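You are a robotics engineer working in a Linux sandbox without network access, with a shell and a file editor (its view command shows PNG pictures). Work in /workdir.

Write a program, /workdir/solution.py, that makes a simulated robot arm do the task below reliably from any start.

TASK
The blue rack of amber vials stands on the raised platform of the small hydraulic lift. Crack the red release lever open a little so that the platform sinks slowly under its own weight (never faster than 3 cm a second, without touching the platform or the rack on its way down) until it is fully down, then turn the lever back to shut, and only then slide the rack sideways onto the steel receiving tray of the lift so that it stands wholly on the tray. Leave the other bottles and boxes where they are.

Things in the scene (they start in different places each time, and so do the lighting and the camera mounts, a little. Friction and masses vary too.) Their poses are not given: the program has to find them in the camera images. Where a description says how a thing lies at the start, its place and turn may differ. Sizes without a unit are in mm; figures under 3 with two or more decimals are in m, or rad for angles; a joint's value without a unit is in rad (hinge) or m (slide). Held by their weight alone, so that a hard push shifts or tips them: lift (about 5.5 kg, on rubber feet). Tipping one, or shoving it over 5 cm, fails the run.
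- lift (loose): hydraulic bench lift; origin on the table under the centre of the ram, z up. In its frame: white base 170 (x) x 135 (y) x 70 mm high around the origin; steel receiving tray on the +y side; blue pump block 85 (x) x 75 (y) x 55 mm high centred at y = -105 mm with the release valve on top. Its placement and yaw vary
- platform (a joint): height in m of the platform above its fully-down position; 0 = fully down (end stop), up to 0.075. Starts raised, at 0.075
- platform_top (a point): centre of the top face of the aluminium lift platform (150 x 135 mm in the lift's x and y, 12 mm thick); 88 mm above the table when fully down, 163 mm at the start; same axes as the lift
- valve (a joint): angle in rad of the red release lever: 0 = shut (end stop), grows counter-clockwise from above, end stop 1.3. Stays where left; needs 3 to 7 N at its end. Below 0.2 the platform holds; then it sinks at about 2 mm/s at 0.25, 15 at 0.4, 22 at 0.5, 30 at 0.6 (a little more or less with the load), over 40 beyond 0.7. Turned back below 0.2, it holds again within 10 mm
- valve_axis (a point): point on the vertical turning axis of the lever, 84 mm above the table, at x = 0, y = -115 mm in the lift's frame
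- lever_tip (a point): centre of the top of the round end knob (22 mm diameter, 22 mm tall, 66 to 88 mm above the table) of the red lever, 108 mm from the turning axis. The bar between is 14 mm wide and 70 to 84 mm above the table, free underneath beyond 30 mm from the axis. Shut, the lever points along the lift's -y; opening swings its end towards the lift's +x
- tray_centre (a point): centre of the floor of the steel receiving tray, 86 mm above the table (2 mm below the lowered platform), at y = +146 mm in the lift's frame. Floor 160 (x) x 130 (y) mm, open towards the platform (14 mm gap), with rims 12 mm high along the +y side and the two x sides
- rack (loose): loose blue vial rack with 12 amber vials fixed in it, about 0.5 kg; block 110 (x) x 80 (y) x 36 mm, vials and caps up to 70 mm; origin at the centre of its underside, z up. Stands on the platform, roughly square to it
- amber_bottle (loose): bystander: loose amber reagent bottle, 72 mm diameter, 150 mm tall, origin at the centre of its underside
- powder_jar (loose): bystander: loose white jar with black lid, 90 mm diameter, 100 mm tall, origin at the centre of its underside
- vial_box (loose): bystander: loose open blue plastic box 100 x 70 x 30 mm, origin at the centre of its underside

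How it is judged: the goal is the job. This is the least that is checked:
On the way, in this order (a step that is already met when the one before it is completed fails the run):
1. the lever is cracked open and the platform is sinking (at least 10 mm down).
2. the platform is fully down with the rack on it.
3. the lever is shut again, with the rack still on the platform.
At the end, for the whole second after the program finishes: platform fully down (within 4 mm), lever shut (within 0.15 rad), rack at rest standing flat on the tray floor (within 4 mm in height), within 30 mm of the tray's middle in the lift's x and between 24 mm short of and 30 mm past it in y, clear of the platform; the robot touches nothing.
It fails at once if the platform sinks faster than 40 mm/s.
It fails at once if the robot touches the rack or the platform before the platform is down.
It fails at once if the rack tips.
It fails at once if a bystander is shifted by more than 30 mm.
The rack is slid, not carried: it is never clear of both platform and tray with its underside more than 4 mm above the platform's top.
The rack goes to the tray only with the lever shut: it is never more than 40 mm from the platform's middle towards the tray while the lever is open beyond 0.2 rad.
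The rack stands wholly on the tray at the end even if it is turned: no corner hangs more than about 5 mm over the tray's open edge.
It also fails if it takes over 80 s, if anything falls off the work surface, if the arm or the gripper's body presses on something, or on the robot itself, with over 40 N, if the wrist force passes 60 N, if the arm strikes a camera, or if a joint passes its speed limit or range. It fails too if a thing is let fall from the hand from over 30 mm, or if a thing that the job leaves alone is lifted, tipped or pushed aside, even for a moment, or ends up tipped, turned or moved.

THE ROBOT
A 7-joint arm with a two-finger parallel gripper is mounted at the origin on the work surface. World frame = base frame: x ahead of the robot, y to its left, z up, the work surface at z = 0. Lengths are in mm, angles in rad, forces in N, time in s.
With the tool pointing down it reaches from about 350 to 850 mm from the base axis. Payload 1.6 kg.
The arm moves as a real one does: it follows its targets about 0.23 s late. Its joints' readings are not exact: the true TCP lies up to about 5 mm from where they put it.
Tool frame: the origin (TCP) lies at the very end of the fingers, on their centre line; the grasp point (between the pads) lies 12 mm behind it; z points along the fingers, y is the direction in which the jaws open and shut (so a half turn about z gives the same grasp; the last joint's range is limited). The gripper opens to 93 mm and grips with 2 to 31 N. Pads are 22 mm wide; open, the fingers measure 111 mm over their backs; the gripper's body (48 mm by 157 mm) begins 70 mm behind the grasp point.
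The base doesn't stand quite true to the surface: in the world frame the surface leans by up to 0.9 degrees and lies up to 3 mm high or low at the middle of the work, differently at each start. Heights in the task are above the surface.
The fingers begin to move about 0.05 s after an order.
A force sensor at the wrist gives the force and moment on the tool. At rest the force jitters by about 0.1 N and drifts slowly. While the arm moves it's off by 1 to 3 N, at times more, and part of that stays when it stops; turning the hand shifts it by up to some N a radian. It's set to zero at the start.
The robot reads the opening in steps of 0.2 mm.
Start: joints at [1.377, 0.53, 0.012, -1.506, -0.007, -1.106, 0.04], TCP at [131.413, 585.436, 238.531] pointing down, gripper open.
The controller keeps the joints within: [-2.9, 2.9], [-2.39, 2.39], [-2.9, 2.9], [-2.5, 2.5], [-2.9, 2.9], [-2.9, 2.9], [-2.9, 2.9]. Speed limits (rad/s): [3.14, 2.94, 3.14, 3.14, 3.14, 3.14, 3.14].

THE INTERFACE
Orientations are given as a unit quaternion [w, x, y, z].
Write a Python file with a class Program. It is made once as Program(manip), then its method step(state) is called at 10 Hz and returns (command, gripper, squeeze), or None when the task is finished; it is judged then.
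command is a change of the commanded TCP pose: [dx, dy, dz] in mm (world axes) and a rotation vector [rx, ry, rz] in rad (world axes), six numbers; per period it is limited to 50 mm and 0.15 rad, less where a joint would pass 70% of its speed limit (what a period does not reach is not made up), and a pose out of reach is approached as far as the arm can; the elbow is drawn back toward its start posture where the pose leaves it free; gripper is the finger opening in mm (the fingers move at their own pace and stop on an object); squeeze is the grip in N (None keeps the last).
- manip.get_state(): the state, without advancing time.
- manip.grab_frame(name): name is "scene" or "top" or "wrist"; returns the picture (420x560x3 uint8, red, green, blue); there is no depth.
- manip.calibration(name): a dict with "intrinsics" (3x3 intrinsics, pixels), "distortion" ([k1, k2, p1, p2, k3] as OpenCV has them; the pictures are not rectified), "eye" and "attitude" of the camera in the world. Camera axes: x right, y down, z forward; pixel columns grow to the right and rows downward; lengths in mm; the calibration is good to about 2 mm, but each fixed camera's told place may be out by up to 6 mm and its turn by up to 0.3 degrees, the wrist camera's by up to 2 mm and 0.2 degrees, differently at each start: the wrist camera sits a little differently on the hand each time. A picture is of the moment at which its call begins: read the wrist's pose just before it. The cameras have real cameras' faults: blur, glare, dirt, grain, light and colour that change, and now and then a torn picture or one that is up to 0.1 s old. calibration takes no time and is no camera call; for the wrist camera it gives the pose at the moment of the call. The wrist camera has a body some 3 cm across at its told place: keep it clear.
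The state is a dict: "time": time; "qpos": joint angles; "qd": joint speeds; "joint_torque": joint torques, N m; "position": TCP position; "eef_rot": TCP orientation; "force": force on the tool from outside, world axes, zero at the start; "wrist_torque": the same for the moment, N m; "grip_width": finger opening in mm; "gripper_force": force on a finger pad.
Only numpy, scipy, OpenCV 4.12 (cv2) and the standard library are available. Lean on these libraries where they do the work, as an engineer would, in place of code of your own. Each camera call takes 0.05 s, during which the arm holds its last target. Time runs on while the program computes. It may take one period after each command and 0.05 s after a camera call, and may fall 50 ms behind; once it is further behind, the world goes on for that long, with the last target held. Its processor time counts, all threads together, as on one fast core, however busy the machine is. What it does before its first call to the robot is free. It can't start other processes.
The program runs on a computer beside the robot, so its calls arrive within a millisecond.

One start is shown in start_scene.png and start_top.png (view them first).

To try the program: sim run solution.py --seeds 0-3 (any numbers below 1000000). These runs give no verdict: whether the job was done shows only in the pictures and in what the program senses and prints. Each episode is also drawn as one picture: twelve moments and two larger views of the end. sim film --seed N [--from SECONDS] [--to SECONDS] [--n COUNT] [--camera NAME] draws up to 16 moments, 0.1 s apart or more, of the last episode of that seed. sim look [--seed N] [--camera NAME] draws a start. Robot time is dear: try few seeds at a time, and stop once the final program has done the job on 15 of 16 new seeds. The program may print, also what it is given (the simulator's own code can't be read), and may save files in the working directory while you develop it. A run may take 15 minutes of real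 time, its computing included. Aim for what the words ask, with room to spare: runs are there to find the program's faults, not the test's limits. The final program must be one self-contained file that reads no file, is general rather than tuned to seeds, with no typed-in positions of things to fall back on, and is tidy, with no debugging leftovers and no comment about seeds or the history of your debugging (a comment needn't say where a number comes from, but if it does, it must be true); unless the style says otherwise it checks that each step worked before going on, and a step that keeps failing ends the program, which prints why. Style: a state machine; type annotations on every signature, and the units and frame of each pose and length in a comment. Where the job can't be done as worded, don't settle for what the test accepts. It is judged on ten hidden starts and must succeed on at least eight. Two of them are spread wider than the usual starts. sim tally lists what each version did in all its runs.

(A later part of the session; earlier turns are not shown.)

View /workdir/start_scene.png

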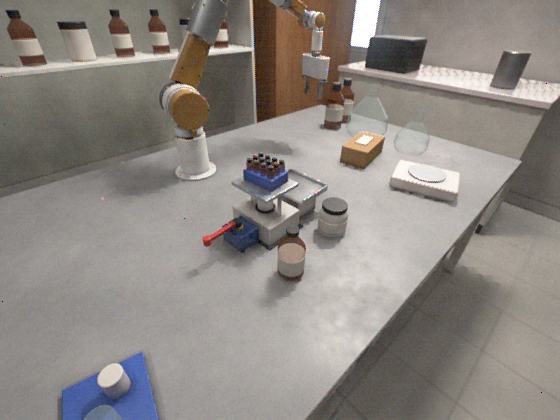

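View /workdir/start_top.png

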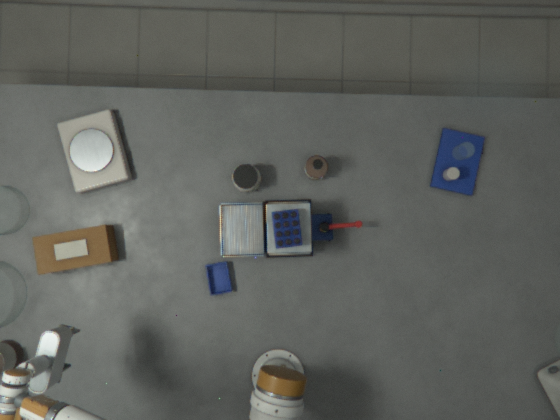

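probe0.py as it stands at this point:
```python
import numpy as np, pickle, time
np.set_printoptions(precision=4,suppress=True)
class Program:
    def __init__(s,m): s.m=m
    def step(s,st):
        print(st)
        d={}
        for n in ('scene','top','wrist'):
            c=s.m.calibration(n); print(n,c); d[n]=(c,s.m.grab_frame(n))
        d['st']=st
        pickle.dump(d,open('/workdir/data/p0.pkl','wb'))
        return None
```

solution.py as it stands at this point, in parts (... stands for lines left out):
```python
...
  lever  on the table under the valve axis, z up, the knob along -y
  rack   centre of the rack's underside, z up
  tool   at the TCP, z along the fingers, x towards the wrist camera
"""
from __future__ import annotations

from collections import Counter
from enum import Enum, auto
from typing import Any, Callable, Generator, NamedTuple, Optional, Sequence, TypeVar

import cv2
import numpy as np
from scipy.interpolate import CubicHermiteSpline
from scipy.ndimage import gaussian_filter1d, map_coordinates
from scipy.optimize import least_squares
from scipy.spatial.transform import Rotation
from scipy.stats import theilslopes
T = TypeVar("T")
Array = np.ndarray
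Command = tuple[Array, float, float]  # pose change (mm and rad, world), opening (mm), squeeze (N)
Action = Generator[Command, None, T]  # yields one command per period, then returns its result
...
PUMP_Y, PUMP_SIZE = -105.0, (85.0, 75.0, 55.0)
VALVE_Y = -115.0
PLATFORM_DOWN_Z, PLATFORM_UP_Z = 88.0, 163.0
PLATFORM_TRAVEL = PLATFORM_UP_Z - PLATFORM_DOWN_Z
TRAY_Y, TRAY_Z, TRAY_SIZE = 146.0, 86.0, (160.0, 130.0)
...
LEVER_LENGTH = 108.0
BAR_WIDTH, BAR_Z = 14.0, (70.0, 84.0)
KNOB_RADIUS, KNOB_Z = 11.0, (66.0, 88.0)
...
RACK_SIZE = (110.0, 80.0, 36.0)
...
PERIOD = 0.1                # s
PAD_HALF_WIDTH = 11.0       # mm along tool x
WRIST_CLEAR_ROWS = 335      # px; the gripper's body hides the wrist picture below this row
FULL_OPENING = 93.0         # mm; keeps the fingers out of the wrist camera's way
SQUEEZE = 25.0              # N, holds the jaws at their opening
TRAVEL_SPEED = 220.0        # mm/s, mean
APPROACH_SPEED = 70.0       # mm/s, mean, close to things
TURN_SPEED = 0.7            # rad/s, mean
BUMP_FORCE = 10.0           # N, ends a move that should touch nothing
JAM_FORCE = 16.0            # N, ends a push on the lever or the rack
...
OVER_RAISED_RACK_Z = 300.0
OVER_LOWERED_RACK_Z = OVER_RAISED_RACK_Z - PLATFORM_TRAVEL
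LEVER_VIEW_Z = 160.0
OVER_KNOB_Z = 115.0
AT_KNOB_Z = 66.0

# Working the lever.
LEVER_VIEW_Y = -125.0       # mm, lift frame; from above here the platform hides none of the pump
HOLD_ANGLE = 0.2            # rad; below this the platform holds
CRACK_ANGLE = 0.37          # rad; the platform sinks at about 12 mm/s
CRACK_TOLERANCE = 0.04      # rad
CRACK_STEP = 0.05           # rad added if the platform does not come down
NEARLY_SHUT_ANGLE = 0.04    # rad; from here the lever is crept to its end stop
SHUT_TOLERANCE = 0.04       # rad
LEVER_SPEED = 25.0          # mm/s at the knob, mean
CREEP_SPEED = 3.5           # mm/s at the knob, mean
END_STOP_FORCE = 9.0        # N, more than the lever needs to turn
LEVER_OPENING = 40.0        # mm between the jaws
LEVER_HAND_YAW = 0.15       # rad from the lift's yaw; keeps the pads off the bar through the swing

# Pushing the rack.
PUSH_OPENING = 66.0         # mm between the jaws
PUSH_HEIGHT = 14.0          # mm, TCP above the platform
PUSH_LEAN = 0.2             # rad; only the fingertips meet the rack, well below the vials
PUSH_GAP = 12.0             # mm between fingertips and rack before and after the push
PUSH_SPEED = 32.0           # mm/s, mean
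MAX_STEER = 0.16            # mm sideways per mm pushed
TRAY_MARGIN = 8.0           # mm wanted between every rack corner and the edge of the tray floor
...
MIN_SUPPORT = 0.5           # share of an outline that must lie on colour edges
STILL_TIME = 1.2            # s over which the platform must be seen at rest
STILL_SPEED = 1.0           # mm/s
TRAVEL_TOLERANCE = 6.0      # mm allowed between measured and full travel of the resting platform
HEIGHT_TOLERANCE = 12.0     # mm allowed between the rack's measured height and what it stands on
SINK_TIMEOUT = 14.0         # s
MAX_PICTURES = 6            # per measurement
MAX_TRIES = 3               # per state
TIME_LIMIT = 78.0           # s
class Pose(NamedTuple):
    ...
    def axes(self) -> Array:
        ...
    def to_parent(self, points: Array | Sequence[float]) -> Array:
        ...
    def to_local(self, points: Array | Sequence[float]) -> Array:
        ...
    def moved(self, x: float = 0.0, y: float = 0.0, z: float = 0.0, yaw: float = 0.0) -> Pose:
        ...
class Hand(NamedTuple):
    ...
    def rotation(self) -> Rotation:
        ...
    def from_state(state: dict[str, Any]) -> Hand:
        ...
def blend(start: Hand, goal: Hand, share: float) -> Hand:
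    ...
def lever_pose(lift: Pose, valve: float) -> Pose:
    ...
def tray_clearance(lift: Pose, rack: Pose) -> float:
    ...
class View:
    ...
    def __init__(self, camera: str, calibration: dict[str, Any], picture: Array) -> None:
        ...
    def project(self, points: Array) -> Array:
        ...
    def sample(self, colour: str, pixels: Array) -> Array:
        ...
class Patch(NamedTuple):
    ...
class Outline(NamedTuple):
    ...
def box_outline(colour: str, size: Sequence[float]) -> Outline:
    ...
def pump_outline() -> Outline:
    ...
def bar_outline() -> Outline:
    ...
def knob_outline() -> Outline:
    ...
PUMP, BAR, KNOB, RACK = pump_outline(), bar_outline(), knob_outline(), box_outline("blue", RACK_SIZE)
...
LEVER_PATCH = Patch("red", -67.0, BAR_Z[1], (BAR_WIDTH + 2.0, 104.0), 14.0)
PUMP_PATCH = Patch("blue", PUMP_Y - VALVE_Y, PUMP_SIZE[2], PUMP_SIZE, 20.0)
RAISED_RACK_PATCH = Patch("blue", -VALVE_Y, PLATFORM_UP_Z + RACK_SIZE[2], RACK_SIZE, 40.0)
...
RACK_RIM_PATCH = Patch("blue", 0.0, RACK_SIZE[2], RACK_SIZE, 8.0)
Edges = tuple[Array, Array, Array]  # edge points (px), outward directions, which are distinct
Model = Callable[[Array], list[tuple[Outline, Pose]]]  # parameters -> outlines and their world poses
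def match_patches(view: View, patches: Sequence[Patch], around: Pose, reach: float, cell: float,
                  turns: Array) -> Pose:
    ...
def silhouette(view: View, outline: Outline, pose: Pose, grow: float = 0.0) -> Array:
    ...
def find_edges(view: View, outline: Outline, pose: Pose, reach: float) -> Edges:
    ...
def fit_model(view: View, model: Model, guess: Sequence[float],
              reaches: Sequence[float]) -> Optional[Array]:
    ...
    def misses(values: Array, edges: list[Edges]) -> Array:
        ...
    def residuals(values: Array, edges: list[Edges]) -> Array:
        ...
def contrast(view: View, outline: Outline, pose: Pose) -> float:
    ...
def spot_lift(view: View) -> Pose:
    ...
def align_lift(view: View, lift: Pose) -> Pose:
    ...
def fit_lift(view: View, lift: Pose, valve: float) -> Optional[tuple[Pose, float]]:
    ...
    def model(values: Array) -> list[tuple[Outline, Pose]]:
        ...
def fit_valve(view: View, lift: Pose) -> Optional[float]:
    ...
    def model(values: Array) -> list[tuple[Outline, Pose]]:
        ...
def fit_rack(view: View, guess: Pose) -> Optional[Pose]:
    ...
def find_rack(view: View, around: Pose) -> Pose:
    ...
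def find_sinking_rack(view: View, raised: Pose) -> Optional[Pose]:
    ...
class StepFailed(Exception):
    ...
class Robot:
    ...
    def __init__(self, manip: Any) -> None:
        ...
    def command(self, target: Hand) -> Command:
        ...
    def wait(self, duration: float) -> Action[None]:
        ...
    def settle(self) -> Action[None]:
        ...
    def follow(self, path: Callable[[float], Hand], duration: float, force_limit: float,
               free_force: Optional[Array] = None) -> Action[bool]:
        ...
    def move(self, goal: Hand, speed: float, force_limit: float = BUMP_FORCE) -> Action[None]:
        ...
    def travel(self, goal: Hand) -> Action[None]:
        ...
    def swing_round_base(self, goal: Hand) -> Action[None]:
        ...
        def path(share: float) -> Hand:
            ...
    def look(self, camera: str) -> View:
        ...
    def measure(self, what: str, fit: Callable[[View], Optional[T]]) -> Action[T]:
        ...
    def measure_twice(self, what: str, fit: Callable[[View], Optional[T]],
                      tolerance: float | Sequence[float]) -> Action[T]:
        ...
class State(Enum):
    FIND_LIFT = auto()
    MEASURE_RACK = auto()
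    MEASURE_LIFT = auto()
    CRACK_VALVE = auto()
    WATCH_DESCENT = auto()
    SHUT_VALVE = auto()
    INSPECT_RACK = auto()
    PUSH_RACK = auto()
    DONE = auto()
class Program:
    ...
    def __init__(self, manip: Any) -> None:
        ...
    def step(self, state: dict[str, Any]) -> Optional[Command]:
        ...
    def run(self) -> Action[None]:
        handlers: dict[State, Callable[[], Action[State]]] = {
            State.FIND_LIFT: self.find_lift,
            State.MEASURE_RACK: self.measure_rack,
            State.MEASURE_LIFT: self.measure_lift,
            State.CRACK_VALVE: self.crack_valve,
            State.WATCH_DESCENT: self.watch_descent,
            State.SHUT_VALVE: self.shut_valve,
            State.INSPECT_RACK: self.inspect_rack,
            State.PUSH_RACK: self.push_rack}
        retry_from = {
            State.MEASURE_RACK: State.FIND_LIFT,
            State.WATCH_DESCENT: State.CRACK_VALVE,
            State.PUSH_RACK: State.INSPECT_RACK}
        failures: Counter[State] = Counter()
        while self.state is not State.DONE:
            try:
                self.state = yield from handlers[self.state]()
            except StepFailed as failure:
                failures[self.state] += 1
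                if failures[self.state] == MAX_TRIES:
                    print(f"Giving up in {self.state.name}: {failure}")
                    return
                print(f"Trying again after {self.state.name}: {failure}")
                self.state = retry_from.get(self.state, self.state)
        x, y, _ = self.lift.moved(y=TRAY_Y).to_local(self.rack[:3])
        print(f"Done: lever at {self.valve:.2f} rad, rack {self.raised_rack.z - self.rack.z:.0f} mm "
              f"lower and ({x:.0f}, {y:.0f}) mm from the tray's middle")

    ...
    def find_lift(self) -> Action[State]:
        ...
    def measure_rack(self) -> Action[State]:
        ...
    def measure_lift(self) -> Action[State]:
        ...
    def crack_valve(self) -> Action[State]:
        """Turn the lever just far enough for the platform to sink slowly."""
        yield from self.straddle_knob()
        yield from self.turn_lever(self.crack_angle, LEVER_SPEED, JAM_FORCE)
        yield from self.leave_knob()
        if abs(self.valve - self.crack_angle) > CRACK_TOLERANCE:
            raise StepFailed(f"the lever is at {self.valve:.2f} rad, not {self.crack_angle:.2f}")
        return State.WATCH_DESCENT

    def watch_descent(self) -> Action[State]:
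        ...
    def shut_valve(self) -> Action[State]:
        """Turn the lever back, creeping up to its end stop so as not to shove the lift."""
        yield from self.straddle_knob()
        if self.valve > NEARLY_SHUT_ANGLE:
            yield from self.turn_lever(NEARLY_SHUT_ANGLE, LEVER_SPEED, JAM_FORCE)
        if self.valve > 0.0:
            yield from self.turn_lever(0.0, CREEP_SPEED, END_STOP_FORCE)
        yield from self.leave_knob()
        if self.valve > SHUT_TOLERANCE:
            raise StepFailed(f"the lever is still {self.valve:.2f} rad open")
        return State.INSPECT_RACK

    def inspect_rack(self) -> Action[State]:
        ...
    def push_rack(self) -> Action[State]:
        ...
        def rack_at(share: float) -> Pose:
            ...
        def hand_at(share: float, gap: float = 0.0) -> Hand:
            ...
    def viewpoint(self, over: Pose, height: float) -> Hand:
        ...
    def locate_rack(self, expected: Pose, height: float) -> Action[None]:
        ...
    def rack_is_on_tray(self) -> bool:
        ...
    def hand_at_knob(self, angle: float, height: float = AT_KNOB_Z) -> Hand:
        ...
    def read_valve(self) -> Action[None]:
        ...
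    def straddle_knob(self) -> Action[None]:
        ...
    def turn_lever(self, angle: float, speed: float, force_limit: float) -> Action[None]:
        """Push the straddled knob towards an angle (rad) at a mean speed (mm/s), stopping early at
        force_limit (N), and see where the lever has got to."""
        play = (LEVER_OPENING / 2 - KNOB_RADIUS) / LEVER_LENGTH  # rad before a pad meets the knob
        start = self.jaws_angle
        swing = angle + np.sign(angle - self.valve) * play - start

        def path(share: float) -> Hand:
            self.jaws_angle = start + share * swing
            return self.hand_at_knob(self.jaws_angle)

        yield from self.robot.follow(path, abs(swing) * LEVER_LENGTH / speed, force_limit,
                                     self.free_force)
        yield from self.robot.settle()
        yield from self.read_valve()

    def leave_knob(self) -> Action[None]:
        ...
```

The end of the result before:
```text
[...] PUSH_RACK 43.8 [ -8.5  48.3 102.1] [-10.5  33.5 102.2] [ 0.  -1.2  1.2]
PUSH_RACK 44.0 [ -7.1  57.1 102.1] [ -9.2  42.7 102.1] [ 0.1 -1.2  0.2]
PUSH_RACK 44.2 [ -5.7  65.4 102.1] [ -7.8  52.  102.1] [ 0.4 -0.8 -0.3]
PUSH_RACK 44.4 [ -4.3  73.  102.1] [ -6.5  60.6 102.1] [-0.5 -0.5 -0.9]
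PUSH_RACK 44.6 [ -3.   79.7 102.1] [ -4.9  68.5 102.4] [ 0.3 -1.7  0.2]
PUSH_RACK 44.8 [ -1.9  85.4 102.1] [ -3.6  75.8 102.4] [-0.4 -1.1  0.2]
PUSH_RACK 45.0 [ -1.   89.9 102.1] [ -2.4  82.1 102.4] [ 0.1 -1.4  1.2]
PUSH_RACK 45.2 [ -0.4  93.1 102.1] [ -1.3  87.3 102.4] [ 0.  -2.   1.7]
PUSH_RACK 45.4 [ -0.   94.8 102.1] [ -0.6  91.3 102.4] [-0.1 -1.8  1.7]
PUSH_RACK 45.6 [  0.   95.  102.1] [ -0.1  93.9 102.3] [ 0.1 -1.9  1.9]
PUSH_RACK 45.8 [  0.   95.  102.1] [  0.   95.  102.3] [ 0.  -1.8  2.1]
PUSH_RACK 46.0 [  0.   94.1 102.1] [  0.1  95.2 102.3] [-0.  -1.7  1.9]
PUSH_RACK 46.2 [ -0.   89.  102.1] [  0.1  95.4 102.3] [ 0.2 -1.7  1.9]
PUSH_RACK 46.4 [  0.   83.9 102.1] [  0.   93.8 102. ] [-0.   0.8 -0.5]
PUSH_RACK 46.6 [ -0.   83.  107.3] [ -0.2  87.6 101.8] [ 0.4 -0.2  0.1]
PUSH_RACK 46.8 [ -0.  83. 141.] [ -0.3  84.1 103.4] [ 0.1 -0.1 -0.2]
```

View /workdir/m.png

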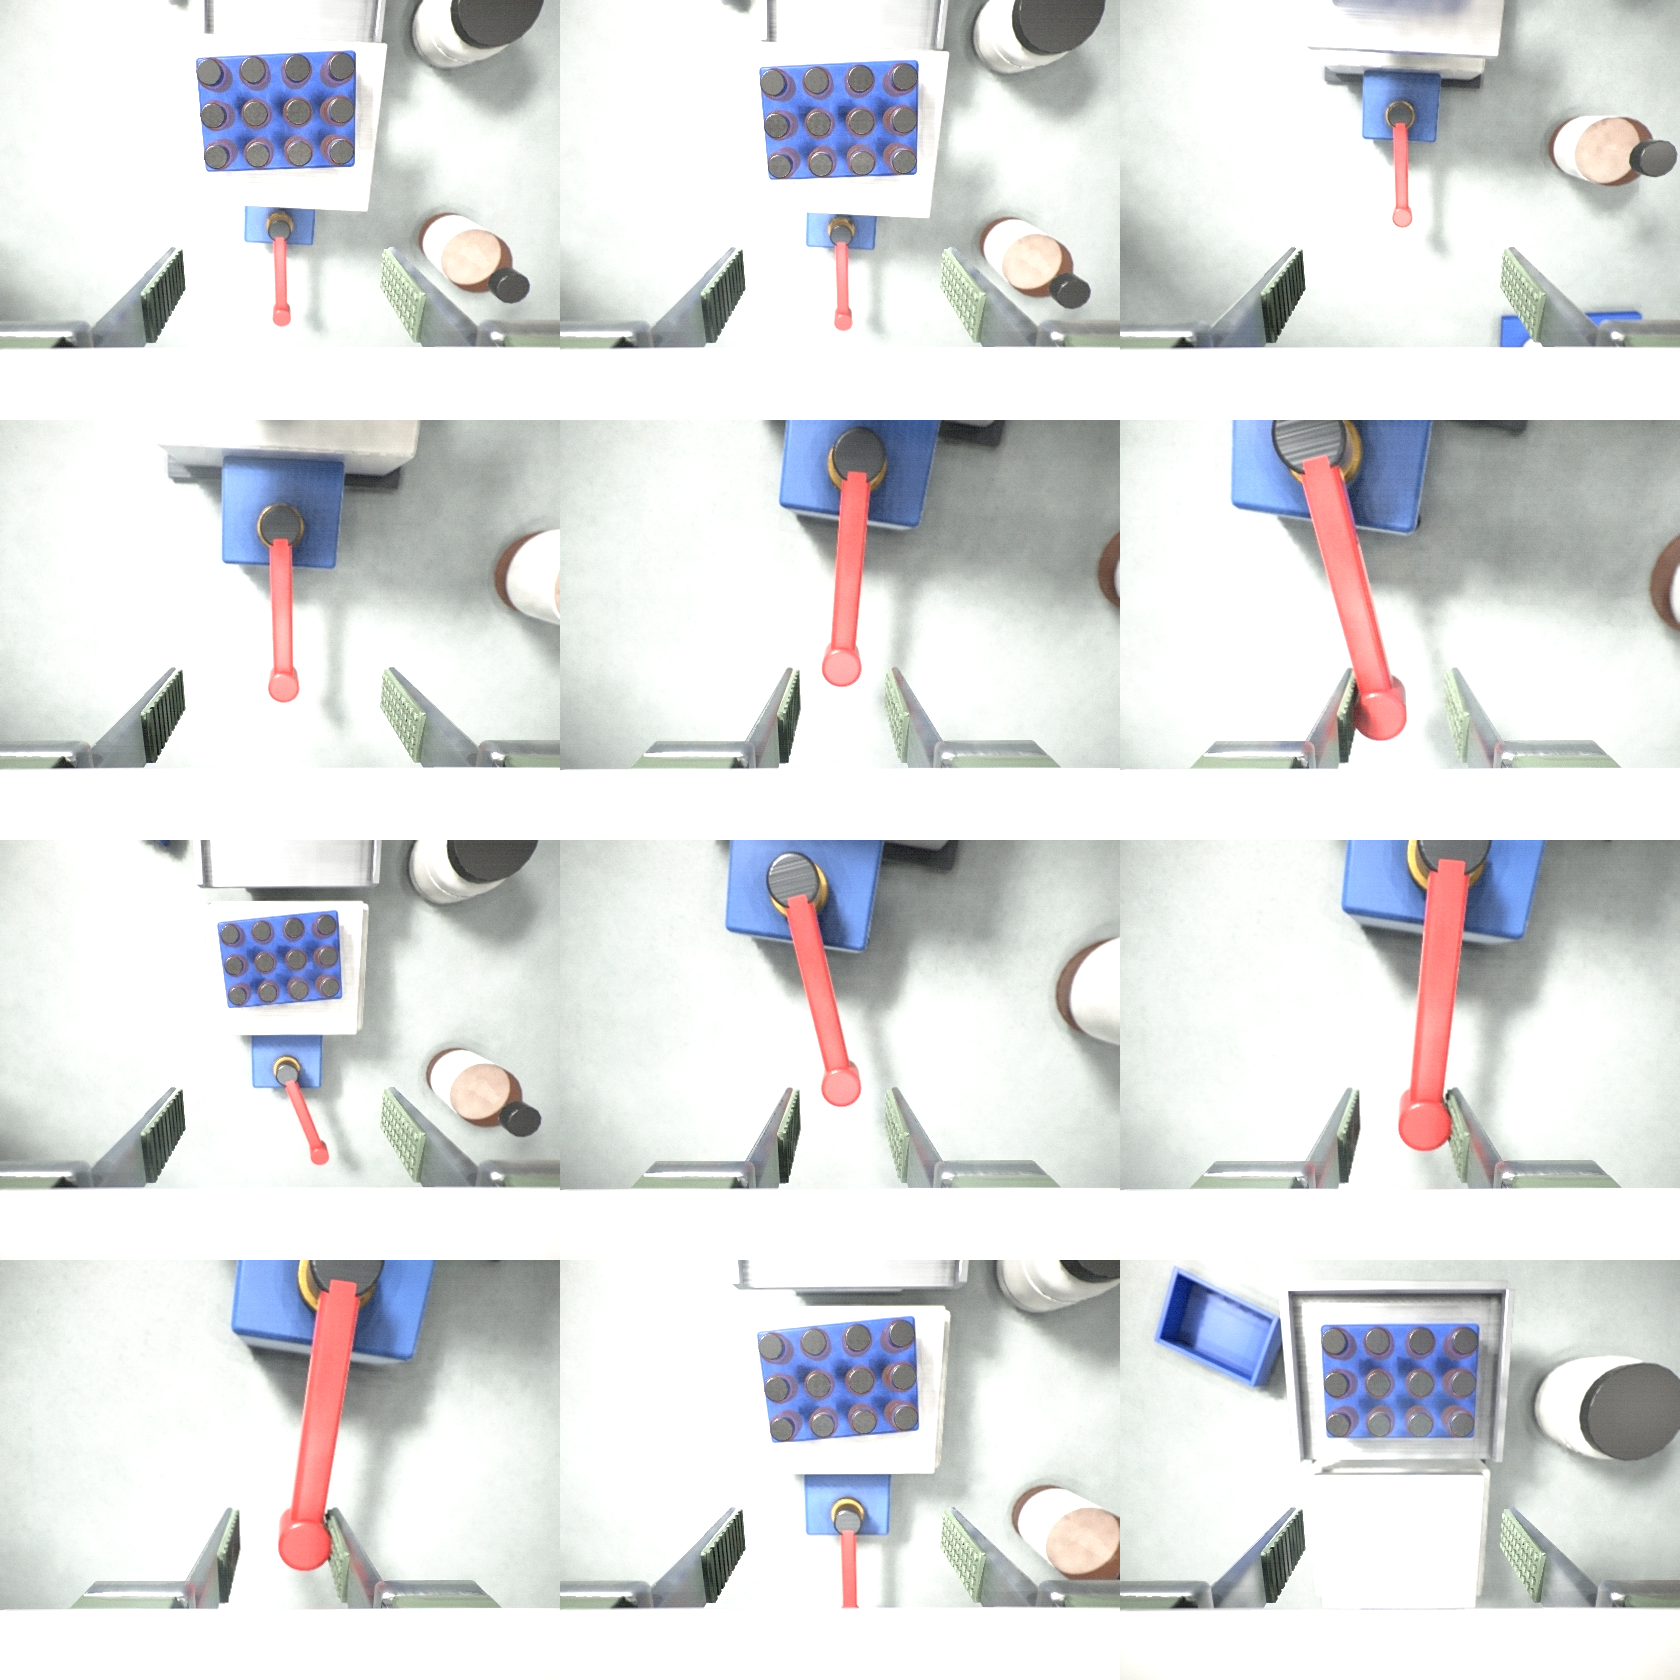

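```bash
cd /workdir; python3 - <<'E'
s=open('solution.py').read()
def rep(a,b):
    global s
    assert s.count(a)==1,a
    s=s.replace(a,b)
rep('''        start = self.jaws_angle
        swing = angle + np.sign(angle - self.valve) * play - start
''','''        start, direction = self.jaws_angle, np.sign(angle - self.valve)
        lead = max(play, direction * (start - self.valve))  # more if the arm has given under load
        swing = angle + direction * lead - start
''')
rep('''        if self.valve > 0.0:
            yield from self.turn_lever(0.0, CREEP_SPEED, END_STOP_FORCE)
''','''        yield from self.turn_lever(min(self.valve, 0.0) - SEATING_ANGLE, CREEP_SPEED, END_STOP_FORCE)
''')
rep("SHUT_TOLERANCE = 0.04 ","SEATING_ANGLE = 0.012       # rad aimed past the end stop; the arm's give takes it up\nSHUT_TOLERANCE = 0.04 ")
rep("END_STOP_FORCE = 9.0 ","END_STOP_FORCE = 13.0")
rep('''        yield from self.turn_lever(self.crack_angle, LEVER_SPEED, JAM_FORCE)
''','''        for _ in range(2):
            if abs(self.valve - self.crack_angle) > CRACK_TOLERANCE / 2:
                yield from self.turn_lever(self.crack_angle, LEVER_SPEED, JAM_FORCE)
''')
rep("about 12 mm/s","about 11 mm/s")
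rep('''                    print(f"Giving up in {self.state.name}: {failure}")
''','''                    print(f"Giving up in {self.state.name}: {failure}")
                    if self.state in (State.CRACK_VALVE, State.WATCH_DESCENT):
                        with suppress(StepFailed):  # try not to leave the valve open
                            yield from self.shut_valve()
''')
rep("from enum import","from contextlib import suppress\nfrom enum import")
open('solution.py','w').write(s)
E
cat solution.py dbg_tail.py > dbg.py && sim run dbg.py --seeds 2-5 | grep -v drops
```

```bash
cd /workdir; for s in $(seq 10 49); do echo $s $(sim look --seed $s --camera top | cut -d' ' -f2); done > looks.txt; cat > t5.py <<'E'
import pickle,numpy as np,cv2
from solution import *
c=pickle.load(open('data/p0.pkl','rb'))['top'][0];ims=[];P=[]
for line in open('looks.txt'):
    s,f=line.split();im=cv2.imread(f);v=View('top',c,im[...,::-1].copy());l=spot_lift(v);P.append([int(s),*l])
    for q in v.project(l.to_parent([[0,-223,88],[0,-115,84],[0,146,86]])): cv2.circle(im,tuple(np.round(q).astype(int)),2,(0,255,0),-1)
    im=im[100:320,190:420].copy();cv2.putText(im,s,(2,215),0,.5,(0,255,255));ims.append(im)
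P=np.array(P);print(P.min(0),P.max(0),P[P.argmin(0),0],P[P.argmax(0),0])
cv2.imwrite('m.png',np.vstack([np.hstack(ims[i*8:i*8+8]) for i in range(5)]))
E
python3 t5.py
```

View /workdir/m.png

```text
seed 2: ran (35.6 s)
  peaks (forces smoothed over 0.04 s; joint_speed as a share of its limit): {'wrist_N': 17.57, 'joint_speed': 0.22}
  printed:
    3.9 end FIND_LIFT peakF 1.6 lift [491.597  62.712   0.     -0.175] rack 
    7.0 end MEASURE_RACK peakF 0.5 lift [491.597  62.712   0.     -0.175] rack (array([ -1.677, -11.033, 161.609]), -0.04)
       t=11.3 valve 0.052 jaws 0.052 w 92.9 F [ 0.063 -0.113  0.157] q7 -1.68
    11.3 end MEASURE_LIFT peakF 1.6 lift [498.966  61.241  -3.302  -0.255] rack (array([ -8.289, -11.566, 164.911]), 0.041)
       t=13.0 valve 0.057 jaws 0.052 w 40.1 F [ 0.057 -0.293 -0.018] q7 -1.82
       t=16.8 valve 0.371 jaws 0.453 w 40.1 F [-3.199 -2.929 -0.48 ] q7 -1.80
    18.1 end CRACK_VALVE peakF 7.4 lift [498.966  61.241  -3.302  -0.255] rack (array([ -8.289, -11.566, 164.911]), 0.041)
    23.1 end WATCH_DESCENT peakF 1.4 lift [498.966  61.241  -3.302  -0.255] rack (array([ -7.855, -10.392,  90.717]), 0.04)
       t=25.9 valve 0.372 jaws 0.371 w 40.1 F [ 0.058 -0.27   0.051] q7 -1.80
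       t=29.7 valve 0.075 jaws -0.044 w 40.1 F [ 5.213 -6.331 -1.277] q7 -1.84
    Trying again after SHUT_VALVE: cannot make out the lever
    Trying again after SHUT_VALVE: the hand bumped into something
    Giving up in SHUT_VALVE: the hand bumped into something
seed 3: ran (52.48 s, 0.07 s of it while the program computed)
  peaks (forces smoothed over 0.04 s; joint_speed as a share of its limit): {'wrist_N': 10.32, 'joint_speed': 0.22}
  printed:
    4.7 end FIND_LIFT peakF 2.0 lift [617.362 -33.522   0.      0.07 ] rack 
    6.3 end MEASURE_RACK peakF 0.7 lift [617.362 -33.522   0.      0.07 ] rack (array([  2.23 ,  -2.196, 161.765]), -0.117)
       t=10.5 valve 0.022 jaws 0.022 w 92.9 F [-0.357 -0.154 -0.356] q7 -1.92
    10.5 end MEASURE_LIFT peakF 1.4 lift [623.263 -26.671  -2.545   0.042] rack (array([ -3.897,  -8.729, 164.31 ]), -0.09)
       t=12.2 valve 0.033 jaws 0.022 w 40.1 F [-0.022  0.006 -0.162] q7 -2.07
       t=16.1 valve 0.372 jaws 0.453 w 40.1 F [-2.322 -3.485 -0.917] q7 -2.02
    17.4 end CRACK_VALVE peakF 6.8 lift [623.263 -26.671  -2.545   0.042] rack (array([ -3.897,  -8.729, 164.31 ]), -0.09)
    24.5 end WATCH_DESCENT peakF 1.6 lift [623.263 -26.671  -2.545   0.042] rack (array([-2.215, -8.376, 89.843]), -0.09)
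       t=27.3 valve 0.376 jaws 0.372 w 40.1 F [-0.158 -0.137 -0.18 ] q7 -2.03
       t=31.1 valve 0.071 jaws -0.044 w 40.1 F [ 6.444 -2.832 -1.56 ] q7 -2.08
       t=34.4 valve 0.000 jaws -0.127 w 40.1 F [ 9.021 -3.501 -3.366] q7 -2.09
    35.7 end SHUT_VALVE peakF 10.4 lift [623.263 -26.671  -2.545   0.042] rack (array([-2.215, -8.376, 89.843]), -0.09)
    38.3 end INSPECT_RACK peakF 1.1 lift [623.263 -26.671  -2.545   0.042] rack (array([-2.506, -8.487, 89.404]), -0.092)
    Done: lever at 0.00 rad, rack 76 mm lower and (-0, 0) mm from the tray's middle
    51.2 end PUSH_RACK peakF 2.2 lift [623.263 -26.671  -2.545   0.042] rack (array([ -0.224, 146.286,  87.932]), 0.005)
seed 4: ran (52.1 s)
  peaks (forces smoothed over 0.04 s; joint_speed as a share of its limit): {'wrist_N': 10.84, 'joint_speed': 0.2}
  printed:
    4.3 end FIND_LIFT peakF 1.6 lift [583.149  -6.291   0.     -0.244] rack 
    7.5 end MEASURE_RACK peakF 0.7 lift [583.149  -6.291   0.     -0.244] rack (array([ 12.337,  -9.276, 163.566]), 0.003)
       t=11.6 valve 0.028 jaws 0.028 w 92.9 F [ 0.044  0.146 -0.01 ] q7 -1.65
    11.6 end MEASURE_LIFT peakF 1.7 lift [589.014  -9.728  -0.773  -0.257] rack (array([  5.907,  -7.287, 164.339]), 0.015)
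       t=13.3 valve 0.029 jaws 0.028 w 40.1 F [0.124 0.172 0.315] q7 -1.83
       t=17.2 valve 0.360 jaws 0.453 w 40.1 F [-3.323 -2.415 -1.42 ] q7 -1.80
    18.5 end CRACK_VALVE peakF 7.1 lift [589.014  -9.728  -0.773  -0.257] rack (array([  5.907,  -7.287, 164.339]), 0.015)
    24.7 end WATCH_DESCENT peakF 1.3 lift [589.014  -9.728  -0.773  -0.257] rack (array([ 5.903, -7.351, 89.951]), 0.013)
       t=27.5 valve 0.362 jaws 0.360 w 40.1 F [0.21  0.12  0.344] q7 -1.80
       t=31.3 valve 0.062 jaws -0.044 w 40.1 F [ 5.29  -5.608 -2.34 ] q7 -1.84
       t=34.3 valve 0.000 jaws -0.117 w 40.1 F [ 7.072 -7.447 -3.506] q7 -1.85
    35.6 end SHUT_VALVE peakF 11.0 lift [589.014  -9.728  -0.773  -0.257] rack (array([ 5.903, -7.351, 89.951]), 0.013)
    38.5 end INSPECT_RACK peakF 1.5 lift [589.014  -9.728  -0.773  -0.257] rack (array([ 5.587, -7.705, 89.348]), 0.014)
    Done: lever at 0.00 rad, rack 77 mm lower and (-1, 1) mm from the tray's middle
    50.8 end PUSH_RACK peakF 1.8 lift [589.014  -9.728  -0.773  -0.257] rack (array([ -0.631, 147.008,  87.39 ]), 0.004)
seed 5: ran (35.65 s)
  peaks (forces smoothed over 0.04 s; joint_speed as a share of its limit): {'wrist_N': 17.86, 'joint_speed': 0.21}
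  printed:
    4.0 end FIND_LIFT peakF 2.0 lift [608.022 121.72    0.     -0.07 ] rack 
    7.2 end MEASURE_RACK peakF 0.9 lift [608.022 121.72    0.     -0.07 ] rack (array([ 11.598,  -9.752, 162.637]), 0.054)
       t=11.3 valve 0.028 jaws 0.028 w 92.9 F [ 0.099 -0.036  0.177] q7 -1.58
    11.3 end MEASURE_LIFT peakF 1.2 lift [624.161 123.052  -1.846  -0.14 ] rack (array([ -3.546, -12.484, 164.483]), 0.124)
       t=13.0 valve 0.030 jaws 0.028 w 40.1 F [ 0.024 -0.226  0.031] q7 -1.70
       t=16.9 valve 0.373 jaws 0.453 w 40.1 F [-2.904 -2.928 -1.103] q7 -1.68
    18.2 end CRACK_VALVE peakF 7.2 lift [624.161 123.052  -1.846  -0.14 ] rack (array([ -3.546, -12.484, 164.483]), 0.124)
    23.4 end WATCH_DESCENT peakF 1.2 lift [624.161 123.052  -1.846  -0.14 ] rack (array([ -3.015, -11.166,  90.491]), 0.124)
       t=26.1 valve 0.372 jaws 0.373 w 40.1 F [ 0.025 -0.104  0.118] q7 -1.68
       t=29.9 valve 0.067 jaws -0.044 w 40.1 F [ 5.738 -5.087 -1.636] q7 -1.71
    Trying again after SHUT_VALVE: cannot make out the lever
    Trying again after SHUT_VALVE: the hand bumped into something
    Giving up in SHUT_VALVE: the hand bumped into something
seed 2 drawn, picture: /workdir/pics/film_10_2.png
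seed 3 drawn, picture: /workdir/pics/film_10_3.png
seed 4 drawn, picture: /workdir/pics/film_10_4.png
seed 5 drawn, picture: /workdir/pics/film_10_5.png
4 run
```

```text
[ 1.00000000e+01  4.30986558e+02 -1.26161244e+02  0.00000000e+00
 -2.79252680e-01] [4.90000000e+01 6.72004907e+02 1.41148936e+02 0.00000000e+00
 3.49065850e-01] [10. 24. 35. 10. 15.] [49. 33. 13. 10. 44.]
```

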